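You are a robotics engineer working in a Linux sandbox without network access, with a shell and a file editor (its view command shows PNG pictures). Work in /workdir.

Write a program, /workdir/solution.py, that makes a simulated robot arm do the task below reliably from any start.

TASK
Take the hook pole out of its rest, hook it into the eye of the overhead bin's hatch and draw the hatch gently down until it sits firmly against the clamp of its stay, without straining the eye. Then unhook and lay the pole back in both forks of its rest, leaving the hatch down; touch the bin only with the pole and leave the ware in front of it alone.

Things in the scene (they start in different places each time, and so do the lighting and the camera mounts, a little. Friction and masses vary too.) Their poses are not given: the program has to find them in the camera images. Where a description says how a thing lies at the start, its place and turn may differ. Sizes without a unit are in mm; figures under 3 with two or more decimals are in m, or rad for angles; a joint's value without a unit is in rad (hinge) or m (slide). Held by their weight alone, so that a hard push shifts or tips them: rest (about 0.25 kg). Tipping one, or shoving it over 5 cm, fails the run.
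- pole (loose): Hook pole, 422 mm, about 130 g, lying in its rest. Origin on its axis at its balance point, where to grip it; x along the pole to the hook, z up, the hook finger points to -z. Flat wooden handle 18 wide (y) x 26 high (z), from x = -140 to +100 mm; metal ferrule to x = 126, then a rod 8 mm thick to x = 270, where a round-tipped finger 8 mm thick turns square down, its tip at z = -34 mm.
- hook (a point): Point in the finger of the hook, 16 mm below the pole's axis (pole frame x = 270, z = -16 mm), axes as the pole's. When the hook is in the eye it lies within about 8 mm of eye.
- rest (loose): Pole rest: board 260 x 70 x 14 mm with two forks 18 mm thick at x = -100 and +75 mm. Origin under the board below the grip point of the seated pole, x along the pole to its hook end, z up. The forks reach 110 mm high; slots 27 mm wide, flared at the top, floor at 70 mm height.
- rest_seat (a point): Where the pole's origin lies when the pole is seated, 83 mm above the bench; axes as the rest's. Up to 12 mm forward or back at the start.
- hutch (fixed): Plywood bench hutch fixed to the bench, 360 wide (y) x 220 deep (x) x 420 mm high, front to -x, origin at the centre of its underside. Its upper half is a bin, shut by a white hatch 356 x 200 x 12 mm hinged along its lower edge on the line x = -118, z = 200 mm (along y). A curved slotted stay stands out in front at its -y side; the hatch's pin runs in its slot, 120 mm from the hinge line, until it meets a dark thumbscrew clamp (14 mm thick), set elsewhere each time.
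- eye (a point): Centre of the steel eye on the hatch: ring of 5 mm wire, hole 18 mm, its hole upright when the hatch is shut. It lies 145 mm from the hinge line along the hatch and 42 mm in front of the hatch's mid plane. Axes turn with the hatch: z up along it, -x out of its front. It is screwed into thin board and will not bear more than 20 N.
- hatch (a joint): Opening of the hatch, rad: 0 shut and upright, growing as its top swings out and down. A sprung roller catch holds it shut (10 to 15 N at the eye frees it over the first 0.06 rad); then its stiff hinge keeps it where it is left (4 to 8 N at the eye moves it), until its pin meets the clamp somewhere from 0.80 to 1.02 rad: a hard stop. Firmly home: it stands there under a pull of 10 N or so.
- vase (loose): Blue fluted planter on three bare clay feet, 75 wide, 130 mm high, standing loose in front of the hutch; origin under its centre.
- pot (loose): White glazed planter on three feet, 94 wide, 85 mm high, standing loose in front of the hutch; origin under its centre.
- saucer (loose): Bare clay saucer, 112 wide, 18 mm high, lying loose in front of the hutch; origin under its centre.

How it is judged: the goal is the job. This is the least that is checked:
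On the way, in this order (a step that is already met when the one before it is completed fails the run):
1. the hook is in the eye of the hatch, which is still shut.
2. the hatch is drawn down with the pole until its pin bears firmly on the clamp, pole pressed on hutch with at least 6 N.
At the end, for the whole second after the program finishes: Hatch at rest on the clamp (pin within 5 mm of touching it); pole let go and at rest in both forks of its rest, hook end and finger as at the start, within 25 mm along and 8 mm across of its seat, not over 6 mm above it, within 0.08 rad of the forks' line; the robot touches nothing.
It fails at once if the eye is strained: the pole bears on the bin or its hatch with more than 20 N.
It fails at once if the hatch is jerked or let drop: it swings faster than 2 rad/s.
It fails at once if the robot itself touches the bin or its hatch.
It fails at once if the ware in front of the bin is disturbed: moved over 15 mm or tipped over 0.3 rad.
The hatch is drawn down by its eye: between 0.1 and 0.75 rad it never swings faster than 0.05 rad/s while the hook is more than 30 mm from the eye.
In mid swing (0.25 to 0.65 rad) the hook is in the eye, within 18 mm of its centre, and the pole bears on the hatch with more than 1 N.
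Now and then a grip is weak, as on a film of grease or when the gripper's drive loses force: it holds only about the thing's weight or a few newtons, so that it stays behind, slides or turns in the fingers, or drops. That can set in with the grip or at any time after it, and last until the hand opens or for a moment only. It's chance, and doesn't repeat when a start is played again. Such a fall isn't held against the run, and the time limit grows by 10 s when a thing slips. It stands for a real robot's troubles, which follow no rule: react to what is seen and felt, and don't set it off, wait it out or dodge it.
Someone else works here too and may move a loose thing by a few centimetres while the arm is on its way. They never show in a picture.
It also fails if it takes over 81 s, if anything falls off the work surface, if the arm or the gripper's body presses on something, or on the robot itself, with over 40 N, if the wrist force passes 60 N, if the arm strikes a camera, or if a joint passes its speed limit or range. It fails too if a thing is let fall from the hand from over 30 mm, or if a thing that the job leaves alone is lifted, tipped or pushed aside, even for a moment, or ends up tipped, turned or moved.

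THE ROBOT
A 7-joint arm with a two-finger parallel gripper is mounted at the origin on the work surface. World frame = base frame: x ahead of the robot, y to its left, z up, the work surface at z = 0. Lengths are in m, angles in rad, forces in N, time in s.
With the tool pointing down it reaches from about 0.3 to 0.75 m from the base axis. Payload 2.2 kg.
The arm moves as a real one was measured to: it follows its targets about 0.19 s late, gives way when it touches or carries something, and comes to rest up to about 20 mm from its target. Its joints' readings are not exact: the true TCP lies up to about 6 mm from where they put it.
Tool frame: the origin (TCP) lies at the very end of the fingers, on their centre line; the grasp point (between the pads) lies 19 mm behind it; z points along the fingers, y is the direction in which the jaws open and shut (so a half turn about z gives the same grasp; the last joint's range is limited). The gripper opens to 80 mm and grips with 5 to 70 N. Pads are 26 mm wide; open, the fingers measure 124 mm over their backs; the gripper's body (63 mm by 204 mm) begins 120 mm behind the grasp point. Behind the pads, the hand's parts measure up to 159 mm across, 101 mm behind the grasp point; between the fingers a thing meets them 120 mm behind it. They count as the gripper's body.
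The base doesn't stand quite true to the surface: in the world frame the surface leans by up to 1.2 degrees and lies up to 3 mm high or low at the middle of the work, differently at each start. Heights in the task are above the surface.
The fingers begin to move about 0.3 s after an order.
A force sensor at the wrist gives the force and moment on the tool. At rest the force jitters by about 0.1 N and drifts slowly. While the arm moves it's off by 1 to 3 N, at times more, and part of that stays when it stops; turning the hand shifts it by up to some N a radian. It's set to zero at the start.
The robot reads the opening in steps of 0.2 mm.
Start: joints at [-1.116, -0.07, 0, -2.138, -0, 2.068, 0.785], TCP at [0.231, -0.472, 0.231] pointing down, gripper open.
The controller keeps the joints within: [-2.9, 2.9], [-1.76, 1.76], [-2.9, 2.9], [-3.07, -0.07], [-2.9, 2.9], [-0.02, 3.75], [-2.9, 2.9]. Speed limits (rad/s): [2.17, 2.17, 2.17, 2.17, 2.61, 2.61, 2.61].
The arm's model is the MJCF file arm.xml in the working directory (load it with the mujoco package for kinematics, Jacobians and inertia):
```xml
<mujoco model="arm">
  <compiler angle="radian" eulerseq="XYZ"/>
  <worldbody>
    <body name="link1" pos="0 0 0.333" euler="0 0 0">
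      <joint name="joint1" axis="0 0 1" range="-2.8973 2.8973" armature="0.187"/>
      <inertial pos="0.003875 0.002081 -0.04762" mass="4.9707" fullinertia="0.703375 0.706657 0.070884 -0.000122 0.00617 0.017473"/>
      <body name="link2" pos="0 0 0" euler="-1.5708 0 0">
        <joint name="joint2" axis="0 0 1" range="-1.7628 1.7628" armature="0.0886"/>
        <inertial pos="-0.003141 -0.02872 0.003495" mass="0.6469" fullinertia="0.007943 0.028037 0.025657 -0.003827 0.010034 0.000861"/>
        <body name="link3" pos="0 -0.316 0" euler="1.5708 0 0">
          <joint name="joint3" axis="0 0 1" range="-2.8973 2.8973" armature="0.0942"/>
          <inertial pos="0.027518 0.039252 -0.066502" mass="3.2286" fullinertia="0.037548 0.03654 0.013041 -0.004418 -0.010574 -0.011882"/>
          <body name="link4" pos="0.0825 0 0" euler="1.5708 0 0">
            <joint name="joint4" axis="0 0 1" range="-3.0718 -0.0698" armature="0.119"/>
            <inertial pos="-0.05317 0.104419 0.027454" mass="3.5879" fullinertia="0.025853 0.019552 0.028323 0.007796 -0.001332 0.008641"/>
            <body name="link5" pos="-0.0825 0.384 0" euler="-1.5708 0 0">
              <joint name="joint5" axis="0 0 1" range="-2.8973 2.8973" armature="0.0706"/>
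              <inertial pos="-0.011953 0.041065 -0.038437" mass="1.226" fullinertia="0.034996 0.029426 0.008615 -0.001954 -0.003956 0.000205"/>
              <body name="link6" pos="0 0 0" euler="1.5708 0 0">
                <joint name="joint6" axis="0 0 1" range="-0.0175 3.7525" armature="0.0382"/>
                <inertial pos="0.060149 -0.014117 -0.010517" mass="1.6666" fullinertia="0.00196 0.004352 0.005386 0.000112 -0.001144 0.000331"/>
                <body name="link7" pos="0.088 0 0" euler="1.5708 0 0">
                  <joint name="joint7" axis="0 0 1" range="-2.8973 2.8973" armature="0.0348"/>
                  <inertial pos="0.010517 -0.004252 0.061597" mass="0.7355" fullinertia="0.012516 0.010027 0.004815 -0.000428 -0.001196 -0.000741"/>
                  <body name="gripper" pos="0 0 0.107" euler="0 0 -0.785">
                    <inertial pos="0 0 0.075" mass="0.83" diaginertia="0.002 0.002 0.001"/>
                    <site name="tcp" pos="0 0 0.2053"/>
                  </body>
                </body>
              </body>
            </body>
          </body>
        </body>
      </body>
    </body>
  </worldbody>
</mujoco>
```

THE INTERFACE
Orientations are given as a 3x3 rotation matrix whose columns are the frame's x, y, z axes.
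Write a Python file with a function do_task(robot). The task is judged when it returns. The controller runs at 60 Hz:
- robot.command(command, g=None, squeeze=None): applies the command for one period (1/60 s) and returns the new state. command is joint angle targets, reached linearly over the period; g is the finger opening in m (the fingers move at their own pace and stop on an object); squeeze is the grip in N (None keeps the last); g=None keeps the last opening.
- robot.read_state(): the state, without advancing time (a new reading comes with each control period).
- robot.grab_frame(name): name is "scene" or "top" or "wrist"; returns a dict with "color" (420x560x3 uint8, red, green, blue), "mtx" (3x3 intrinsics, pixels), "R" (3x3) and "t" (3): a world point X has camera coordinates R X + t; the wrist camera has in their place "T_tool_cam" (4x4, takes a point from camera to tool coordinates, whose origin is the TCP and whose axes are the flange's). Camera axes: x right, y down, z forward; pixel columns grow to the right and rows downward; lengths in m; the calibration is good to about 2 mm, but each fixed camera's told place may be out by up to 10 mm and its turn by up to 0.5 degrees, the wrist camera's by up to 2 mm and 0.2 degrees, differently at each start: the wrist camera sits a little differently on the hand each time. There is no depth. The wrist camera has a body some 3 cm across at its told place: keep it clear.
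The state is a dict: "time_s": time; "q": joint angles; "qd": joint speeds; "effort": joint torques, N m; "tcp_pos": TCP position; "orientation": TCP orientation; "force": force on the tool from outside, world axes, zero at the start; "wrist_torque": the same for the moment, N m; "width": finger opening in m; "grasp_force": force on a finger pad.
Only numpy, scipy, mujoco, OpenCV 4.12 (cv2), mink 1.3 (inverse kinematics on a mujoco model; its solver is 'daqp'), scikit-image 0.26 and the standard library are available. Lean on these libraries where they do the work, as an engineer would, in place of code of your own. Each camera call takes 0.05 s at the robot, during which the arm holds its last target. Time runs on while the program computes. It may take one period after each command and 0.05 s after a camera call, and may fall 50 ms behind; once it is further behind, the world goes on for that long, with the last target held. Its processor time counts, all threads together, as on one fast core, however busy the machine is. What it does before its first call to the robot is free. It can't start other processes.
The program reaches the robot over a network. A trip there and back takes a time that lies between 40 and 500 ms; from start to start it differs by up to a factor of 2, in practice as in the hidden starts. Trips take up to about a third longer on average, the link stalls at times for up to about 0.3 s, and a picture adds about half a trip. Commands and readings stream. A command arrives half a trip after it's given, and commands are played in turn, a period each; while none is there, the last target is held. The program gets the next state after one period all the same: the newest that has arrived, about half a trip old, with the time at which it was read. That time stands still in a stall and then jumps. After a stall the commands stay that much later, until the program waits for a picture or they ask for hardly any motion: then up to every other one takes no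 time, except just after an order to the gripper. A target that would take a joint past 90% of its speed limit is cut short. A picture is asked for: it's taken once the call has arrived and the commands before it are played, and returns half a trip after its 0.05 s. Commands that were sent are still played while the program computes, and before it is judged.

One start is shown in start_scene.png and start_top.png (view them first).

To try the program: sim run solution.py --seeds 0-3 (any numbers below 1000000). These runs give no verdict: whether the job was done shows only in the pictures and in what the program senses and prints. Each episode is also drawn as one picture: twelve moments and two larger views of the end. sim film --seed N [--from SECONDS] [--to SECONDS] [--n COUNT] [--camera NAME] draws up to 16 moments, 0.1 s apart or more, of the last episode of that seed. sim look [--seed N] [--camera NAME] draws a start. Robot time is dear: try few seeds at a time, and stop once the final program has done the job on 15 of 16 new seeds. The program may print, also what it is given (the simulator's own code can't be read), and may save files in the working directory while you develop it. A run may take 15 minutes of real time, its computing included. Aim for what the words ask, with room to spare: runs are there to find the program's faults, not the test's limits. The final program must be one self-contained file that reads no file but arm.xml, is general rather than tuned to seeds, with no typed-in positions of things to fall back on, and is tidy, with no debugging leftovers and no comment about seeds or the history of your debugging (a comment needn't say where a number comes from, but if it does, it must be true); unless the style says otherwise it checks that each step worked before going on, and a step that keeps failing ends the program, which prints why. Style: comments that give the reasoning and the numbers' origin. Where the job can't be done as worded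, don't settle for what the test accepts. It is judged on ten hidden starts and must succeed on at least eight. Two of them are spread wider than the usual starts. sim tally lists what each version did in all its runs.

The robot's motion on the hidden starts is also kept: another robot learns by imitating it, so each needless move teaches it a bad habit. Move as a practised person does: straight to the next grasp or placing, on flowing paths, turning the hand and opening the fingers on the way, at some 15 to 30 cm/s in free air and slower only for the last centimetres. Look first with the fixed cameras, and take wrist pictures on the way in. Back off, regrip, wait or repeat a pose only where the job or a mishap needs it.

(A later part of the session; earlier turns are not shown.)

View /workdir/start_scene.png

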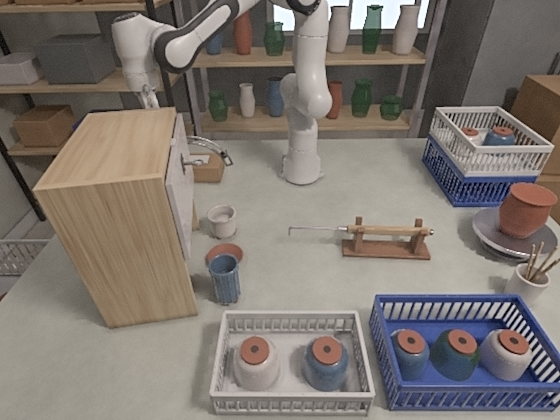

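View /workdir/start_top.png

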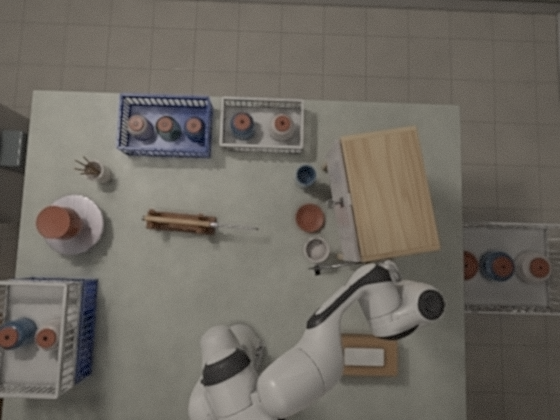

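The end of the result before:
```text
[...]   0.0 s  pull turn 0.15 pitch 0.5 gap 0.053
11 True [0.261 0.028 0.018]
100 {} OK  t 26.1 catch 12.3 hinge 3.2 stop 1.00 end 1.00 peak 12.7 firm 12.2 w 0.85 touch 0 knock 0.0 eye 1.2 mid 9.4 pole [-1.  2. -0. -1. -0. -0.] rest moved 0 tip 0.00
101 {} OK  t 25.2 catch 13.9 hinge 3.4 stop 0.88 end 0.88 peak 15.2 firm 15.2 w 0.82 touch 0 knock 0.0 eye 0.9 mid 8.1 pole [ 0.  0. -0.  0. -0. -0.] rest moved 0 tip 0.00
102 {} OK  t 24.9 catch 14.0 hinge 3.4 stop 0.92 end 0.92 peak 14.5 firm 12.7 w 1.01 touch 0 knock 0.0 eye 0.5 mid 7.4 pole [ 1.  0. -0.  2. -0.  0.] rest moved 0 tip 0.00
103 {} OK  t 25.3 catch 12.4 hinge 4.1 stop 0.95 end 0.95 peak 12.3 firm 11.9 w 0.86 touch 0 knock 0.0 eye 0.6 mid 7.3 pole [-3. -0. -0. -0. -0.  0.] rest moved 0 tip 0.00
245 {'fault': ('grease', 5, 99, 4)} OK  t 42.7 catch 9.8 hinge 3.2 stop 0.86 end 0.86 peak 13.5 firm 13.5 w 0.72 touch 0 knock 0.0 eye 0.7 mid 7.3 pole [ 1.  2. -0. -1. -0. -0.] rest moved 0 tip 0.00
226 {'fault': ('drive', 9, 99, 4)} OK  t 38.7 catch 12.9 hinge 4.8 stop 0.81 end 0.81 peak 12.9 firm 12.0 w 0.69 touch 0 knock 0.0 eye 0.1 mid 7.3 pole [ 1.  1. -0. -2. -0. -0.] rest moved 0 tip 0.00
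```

```bash
cd /workdir; sim run solution.py --seeds 16-19
```

```text
seed 16: ran (26.03 s, 0.17 s of it while the program computed)
  peaks (forces smoothed over 0.04 s; joint_speed as a share of its limit): {'wrist_N': 11.6, 'joint_speed': 0.41}
  printed:
     18.6 s  the hatch stands on the clamp at 0.94 rad
     24.7 s  done: the hatch is down and the pole lies in its rest
seed 17: ran (25.71 s, 0.18 s of it while the program computed)
  peaks (forces smoothed over 0.04 s; joint_speed as a share of its limit): {'wrist_N': 12.54, 'joint_speed': 0.43}
  printed:
     18.1 s  the hatch stands on the clamp at 0.85 rad
     24.4 s  done: the hatch is down and the pole lies in its rest
seed 18: ran (29.91 s, 0.17 s of it while the program computed)
  peaks (forces smoothed over 0.04 s; joint_speed as a share of its limit): {'wrist_N': 12.5, 'joint_speed': 0.46}
  printed:
      7.5 s  the grip has given way at the lift: taking the pole afresh
     22.4 s  the hatch stands on the clamp at 0.97 rad
     28.6 s  done: the hatch is down and the pole lies in its rest
seed 19: ran (34.07 s, 0.17 s of it while the program computed)
  peaks (forces smoothed over 0.04 s; joint_speed as a share of its limit): {'wrist_N': 11.22, 'joint_speed': 0.43}
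  printed:
      7.7 s  the grip or the load has changed on the way: looking at the pole
      7.8 s  the grip is weak: laying the pole back to take it afresh
     26.6 s  the hatch stands on the clamp at 0.93 rad
     32.7 s  done: the hatch is down and the pole lies in its rest
seed 16 drawn, picture: /workdir/pics/film_33_16.png
seed 17 drawn, picture: /workdir/pics/film_33_17.png
seed 18 drawn, picture: /workdir/pics/film_33_18.png
seed 19 drawn, picture: /workdir/pics/film_33_19.png
4 run
```

View /workdir/pics/film_33_19.png

View /workdir/pics/film_33_18.png

```bash
cd /workdir; sim tally | tail -2; sim film --seed 19 --from 6.5 --to 13 --n 16
```

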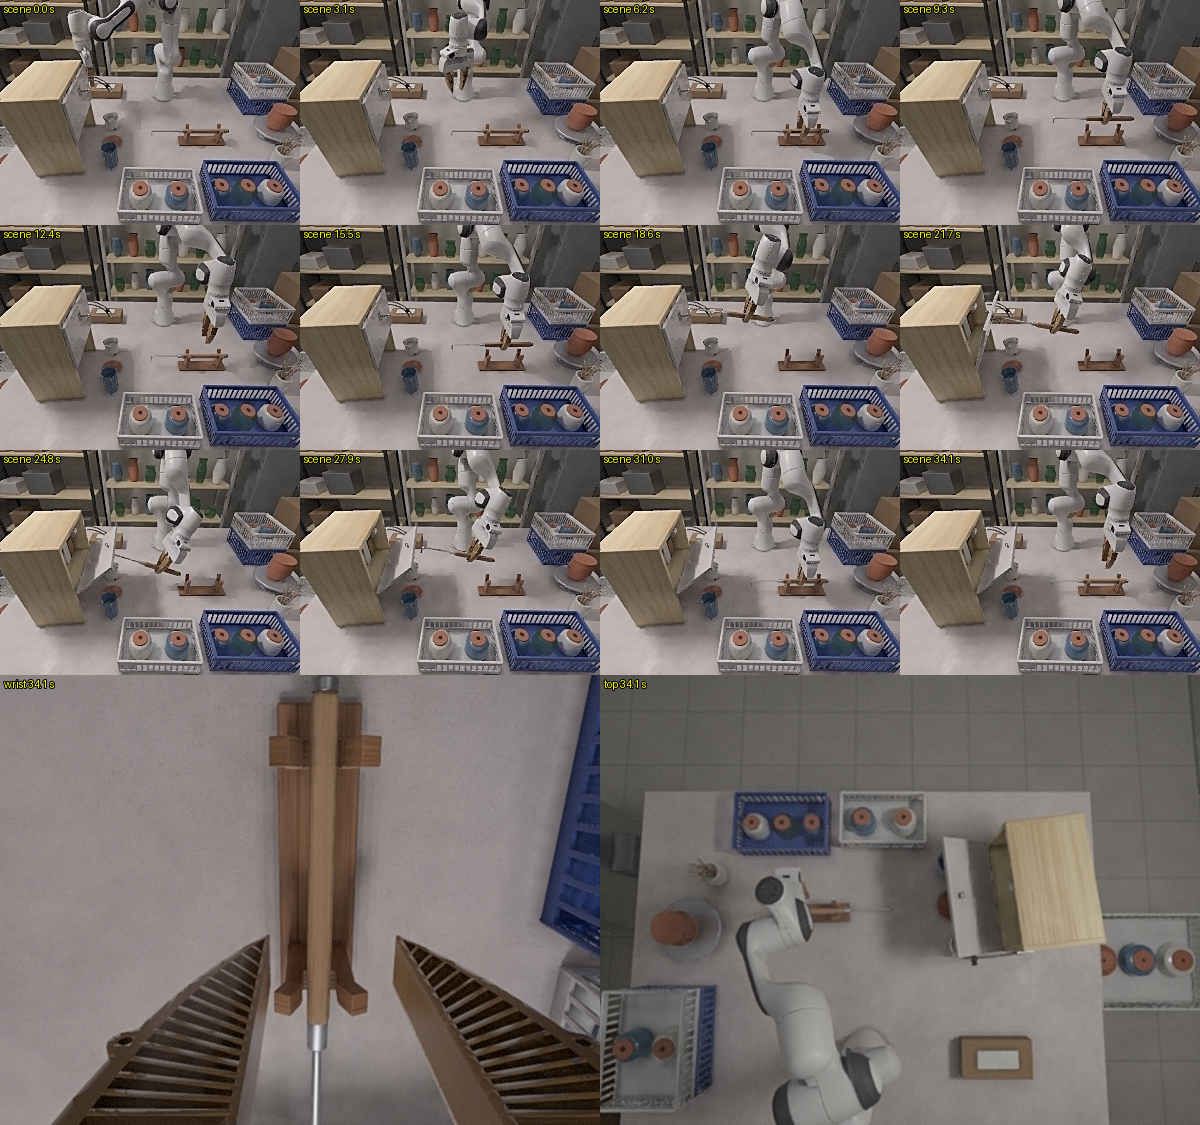

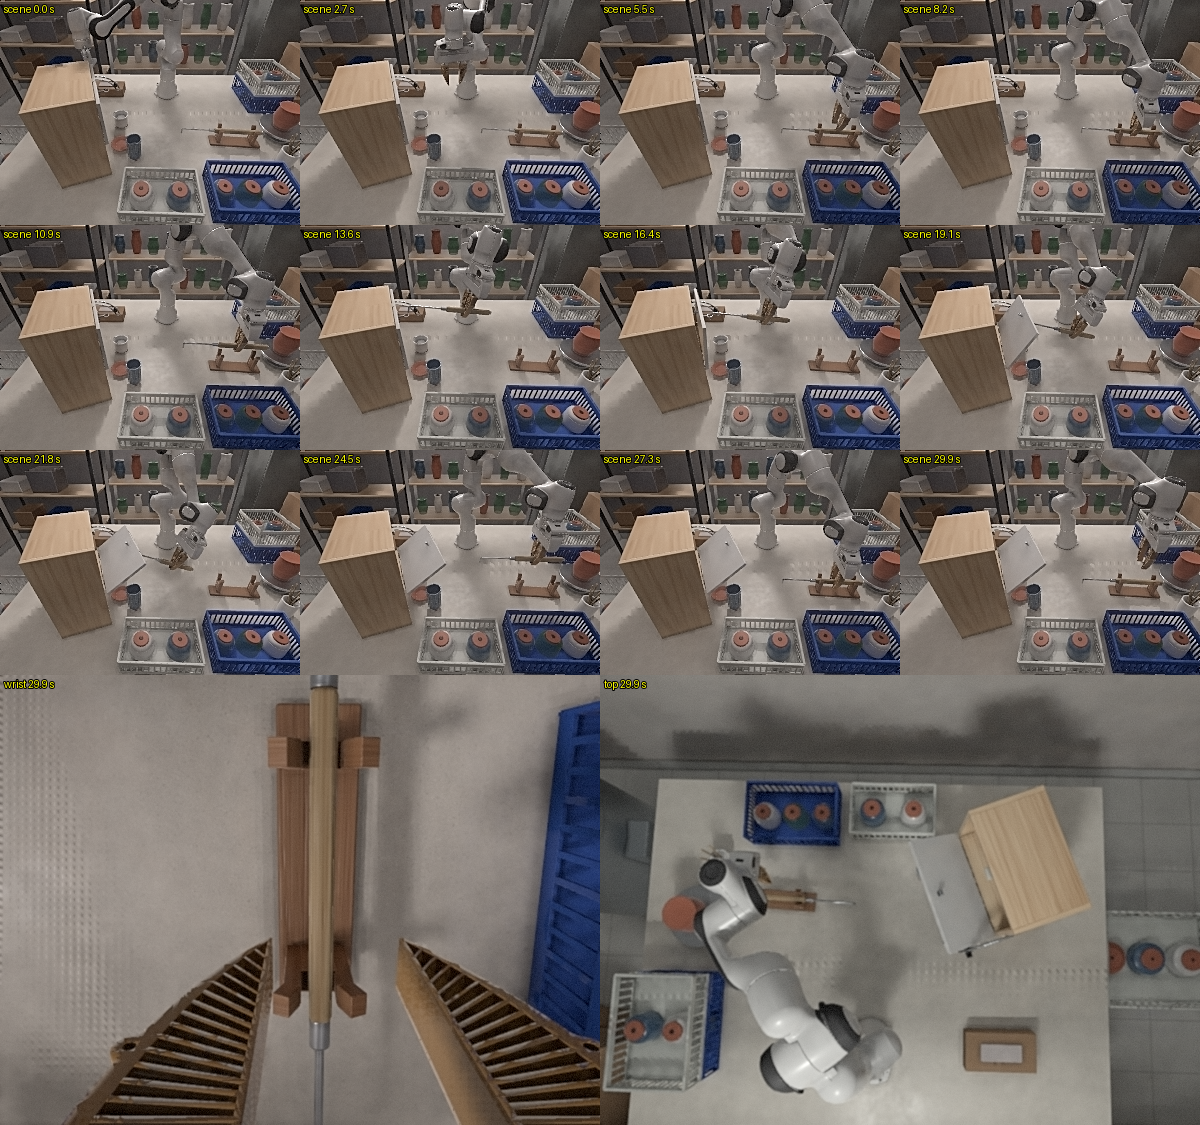

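```text
version 5, dev/dbg.py: 8 runs, on seeds 8-15; peak wrist force 14 N, highest fall 0 mm, largest shift of a thing to be left alone 0 mm
version 6, solution.py as it stands: 4 runs, on seeds 16-19; peak wrist force 12 N, highest fall 0 mm, largest shift of a thing to be left alone 0 mm
picture: /workdir/pics/part_0_19.png
```

```bash
cd /workdir; sim run solution.py --seeds 20-23; sim tally | tail -1
```

```text
seed 20: ran (26.17 s, 0.17 s of it while the program computed)
  peaks (forces smoothed over 0.04 s; joint_speed as a share of its limit): {'wrist_N': 12.78, 'joint_speed': 0.48}
  printed:
     18.8 s  the hatch stands on the clamp at 0.96 rad
     24.8 s  done: the hatch is down and the pole lies in its rest
seed 21: ran (25.82 s, 0.17 s of it while the program computed)
  peaks (forces smoothed over 0.04 s; joint_speed as a share of its limit): {'wrist_N': 12.18, 'joint_speed': 0.37}
  printed:
     17.9 s  the hatch stands on the clamp at 0.81 rad
     24.5 s  done: the hatch is down and the pole lies in its rest
seed 22: ran (26.51 s, 0.17 s of it while the program computed)
  peaks (forces smoothed over 0.04 s; joint_speed as a share of its limit): {'wrist_N': 11.71, 'joint_speed': 0.42}
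  printed:
     18.8 s  the hatch stands on the clamp at 0.90 rad
     25.2 s  done: the hatch is down and the pole lies in its rest
seed 23: ran (26.79 s, 0.17 s of it while the program computed)
  peaks (forces smoothed over 0.04 s; joint_speed as a share of its limit): {'wrist_N': 12.53, 'joint_speed': 0.38}
  printed:
     19.3 s  the hatch stands on the clamp at 0.82 rad
     25.5 s  done: the hatch is down and the pole lies in its rest
seed 20 drawn, picture: /workdir/pics/film_37_20.png
seed 21 drawn, picture: /workdir/pics/film_37_21.png
seed 22 drawn, picture: /workdir/pics/film_37_22.png
seed 23 drawn, picture: /workdir/pics/film_37_23.png
4 run
version 6, solution.py as it stands: 8 runs, on seeds 16-23; peak wrist force 13 N, highest fall 0 mm, largest shift of a thing to be left alone 0 mm
```

```bash
cd /workdir; sim run solution.py --seeds 24-27; sim tally | tail -1
```

```text
seed 24: ran (26.72 s, 0.16 s of it while the program computed)
  peaks (forces smoothed over 0.04 s; joint_speed as a share of its limit): {'wrist_N': 12.87, 'joint_speed': 0.46}
  printed:
     18.8 s  the hatch stands on the clamp at 0.83 rad
     25.4 s  done: the hatch is down and the pole lies in its rest
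seed 25: ran (27.66 s, 0.16 s of it while the program computed)
  peaks (forces smoothed over 0.04 s; joint_speed as a share of its limit): {'wrist_N': 12.41, 'joint_speed': 0.46}
  printed:
     20.2 s  the hatch stands on the clamp at 0.94 rad
     26.3 s  done: the hatch is down and the pole lies in its rest
seed 26: ran (25.04 s, 0.17 s of it while the program computed)
  peaks (forces smoothed over 0.04 s; joint_speed as a share of its limit): {'wrist_N': 12.45, 'joint_speed': 0.52}
  printed:
     17.9 s  the hatch stands on the clamp at 0.92 rad
     23.7 s  done: the hatch is down and the pole lies in its rest
seed 27: ran (25.21 s, 0.18 s of it while the program computed)
  peaks (forces smoothed over 0.04 s; joint_speed as a share of its limit): {'wrist_N': 12.09, 'joint_speed': 0.34}
  printed:
     17.7 s  the hatch stands on the clamp at 0.80 rad
     23.9 s  done: the hatch is down and the pole lies in its rest
seed 24 drawn, picture: /workdir/pics/film_41_24.png
seed 25 drawn, picture: /workdir/pics/film_41_25.png
seed 26 drawn, picture: /workdir/pics/film_41_26.png
seed 27 drawn, picture: /workdir/pics/film_41_27.png
4 run
version 6, solution.py as it stands: 12 runs, on seeds 16-27; peak wrist force 13 N, highest fall 0 mm, largest shift of a thing to be left alone 0 mm
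```

```bash
cd /workdir; sim run solution.py --seeds 28-31; sim tally | tail -1
```

```text
seed 28: ran (25.22 s, 0.18 s of it while the program computed)
  peaks (forces smoothed over 0.04 s; joint_speed as a share of its limit): {'wrist_N': 13.33, 'joint_speed': 0.43}
  printed:
     17.7 s  the hatch stands on the clamp at 0.81 rad
     23.9 s  done: the hatch is down and the pole lies in its rest
seed 29: ran (29.8 s, 0.17 s of it while the program computed)
  peaks (forces smoothed over 0.04 s; joint_speed as a share of its limit): {'wrist_N': 11.84, 'joint_speed': 0.43}
  printed:
      7.6 s  the grip has given way at the lift: taking the pole afresh
     22.2 s  the hatch stands on the clamp at 0.85 rad
     28.5 s  done: the hatch is down and the pole lies in its rest
seed 30: ran (29.03 s, 0.2 s of it while the program computed)
  peaks (forces smoothed over 0.04 s; joint_speed as a share of its limit): {'wrist_N': 12.13, 'joint_speed': 0.4}
  printed:
      6.9 s  the grip has given way at the lift: taking the pole afresh
     21.8 s  the hatch stands on the clamp at 1.02 rad
     27.7 s  done: the hatch is down and the pole lies in its rest
seed 31: ran (26.37 s, 0.28 s of it while the program computed)
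  peaks (forces smoothed over 0.04 s; joint_speed as a share of its limit): {'wrist_N': 12.07, 'joint_speed': 0.41}
  printed:
     18.8 s  the hatch stands on the clamp at 0.95 rad
     25.1 s  done: the hatch is down and the pole lies in its rest
seed 28 drawn, picture: /workdir/pics/film_45_28.png
seed 29 drawn, picture: /workdir/pics/film_45_29.png
seed 30 drawn, picture: /workdir/pics/film_45_30.png
seed 31 drawn, picture: /workdir/pics/film_45_31.png
4 run
version 6, solution.py as it stands: 16 runs, on seeds 16-31; peak wrist force 13 N, highest fall 0 mm, largest shift of a thing to be left alone 0 mm
```

```bash
cd /workdir; python - <<'E'
import cv2,glob,numpy as np
T=[]
for s in range(16,32):
    im=cv2.imread(glob.glob(f'pics/film_*_{s}.png')[-1])
    a=im[450:675,900:1200]; w=cv2.resize(im[675:1125,210:430],(110,225)); f=im[0:225,0:300]
    t=np.hstack([f,a,w]); cv2.putText(t,str(s),(5,215),0,.8,(0,0,255),2); T.append(t)
for k in (0,1): cv2.imwrite(f'end{k}.png',np.vstack([np.hstack(T[i:i+2]) for i in range(8*k,8*k+8,2)]))
E
sim film --seed 29 --from 6.2 --to 10.7 --n 16 --camera wrist
```

View /workdir/end0.png

View /workdir/end1.png

```text
picture: /workdir/pics/part_1_29.png
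```

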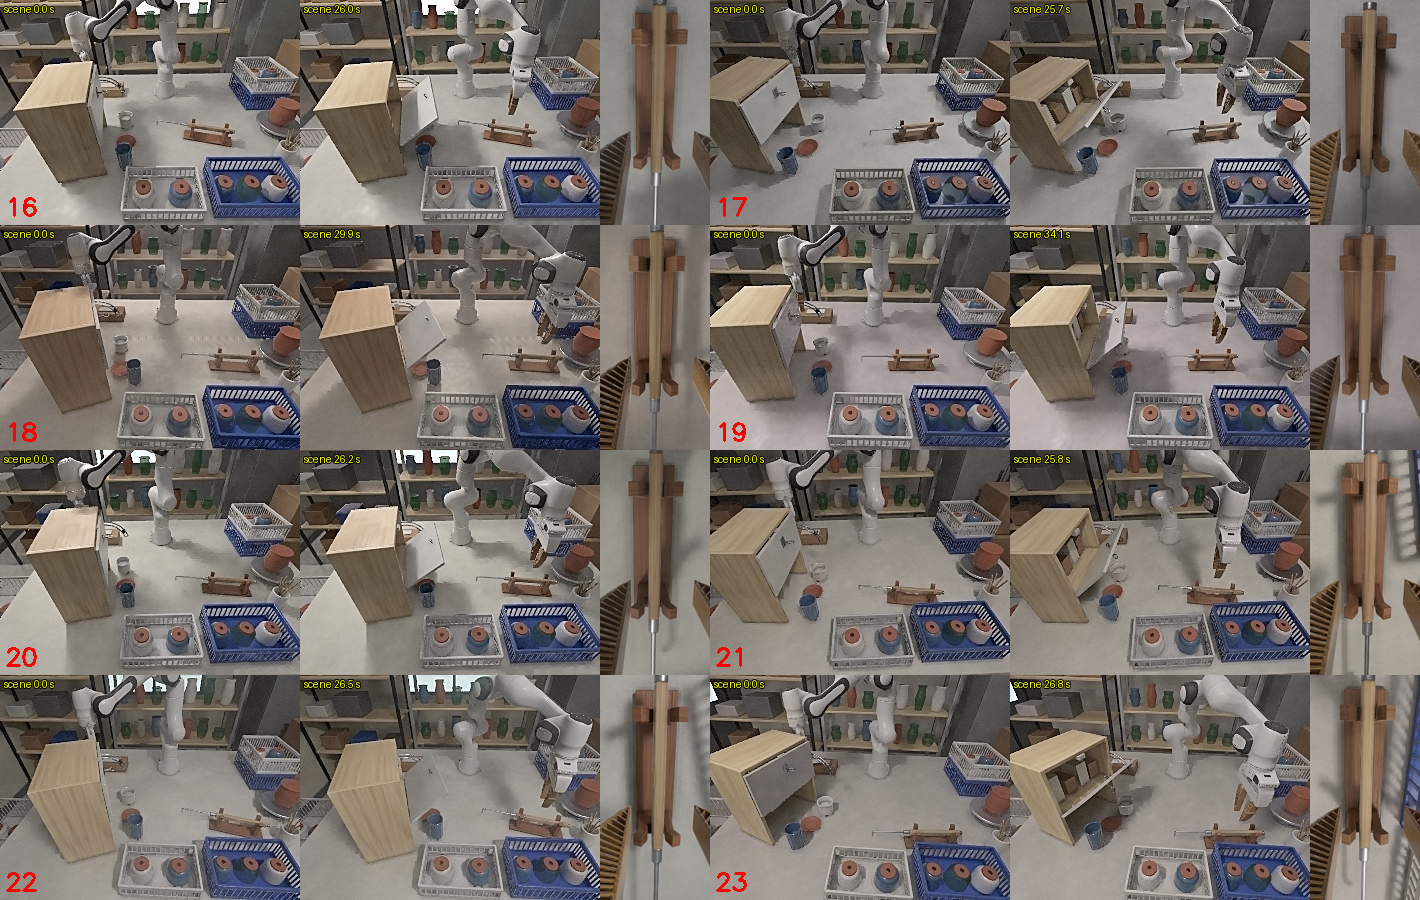

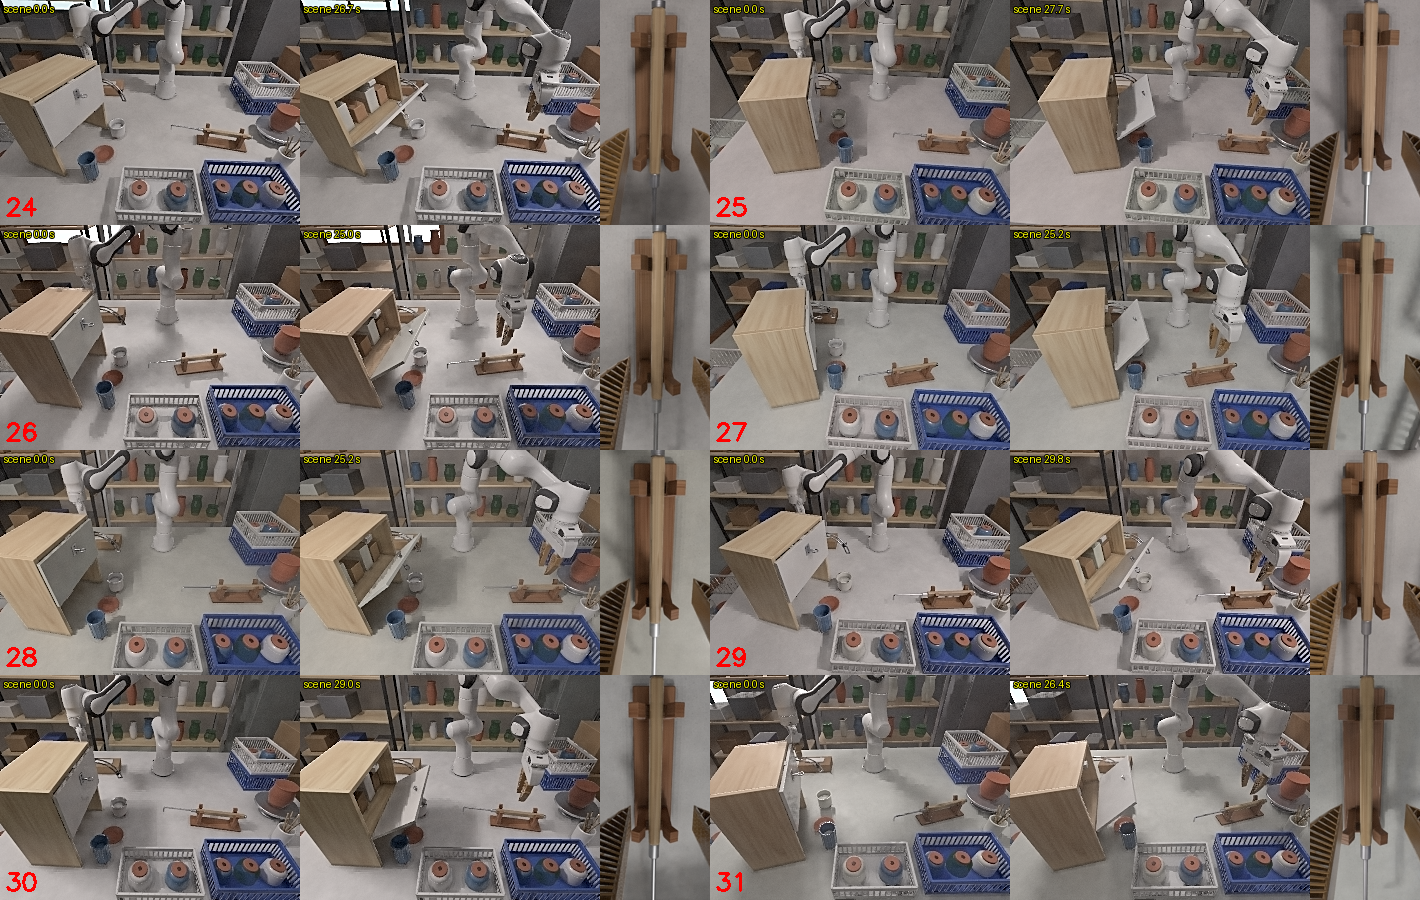

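View /workdir/pics/part_1_29.png

```bash
cd /workdir; sim tally; grep -n "open(\|from_xml\|^import\|^from\|print(" solution.py; wc -l solution.py
```

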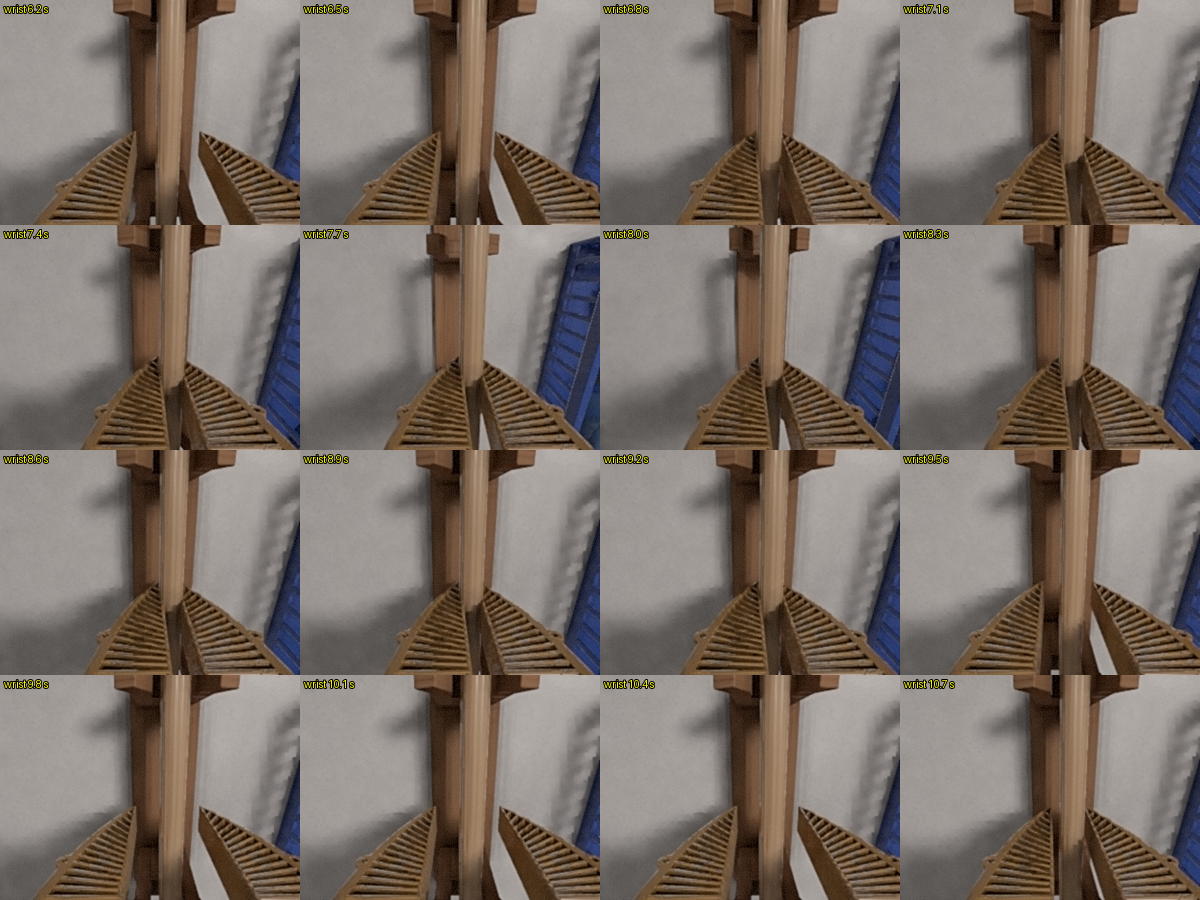

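```text
version 1, dev/cap.py: 12 runs, on seeds 0-11; peak wrist force 0 N, highest fall 0 mm, largest shift of a thing to be left alone 0 mm
version 2, dev/exp1.py: 1 runs, on seeds 0; peak wrist force 3 N, highest fall 0 mm, largest shift of a thing to be left alone 0 mm
version 3, dev/dbg2.py: 2 runs, on seeds 0-1; peak wrist force 15 N, highest fall 0 mm, largest shift of a thing to be left alone 0 mm
version 4, dev/dbg.py: 6 runs, on seeds 2-7; peak wrist force 14 N, highest fall 50 mm, largest shift of a thing to be left alone 0 mm
version 5, dev/dbg.py: 8 runs, on seeds 8-15; peak wrist force 14 N, highest fall 0 mm, largest shift of a thing to be left alone 0 mm
version 6, solution.py as it stands: 16 runs, on seeds 16-31; peak wrist force 13 N, highest fall 0 mm, largest shift of a thing to be left alone 0 mm
14:import itertools
15:from collections import deque
17:import cv2
18:import mink
19:import mujoco
20:import numpy as np
21:from scipy.ndimage import uniform_filter1d
423:        self.model = mujoco.MjModel.from_xml_path("arm.xml")
593:        print(f"{self.arm.time:5.1f} s  {text}")
1276 solution.py
```

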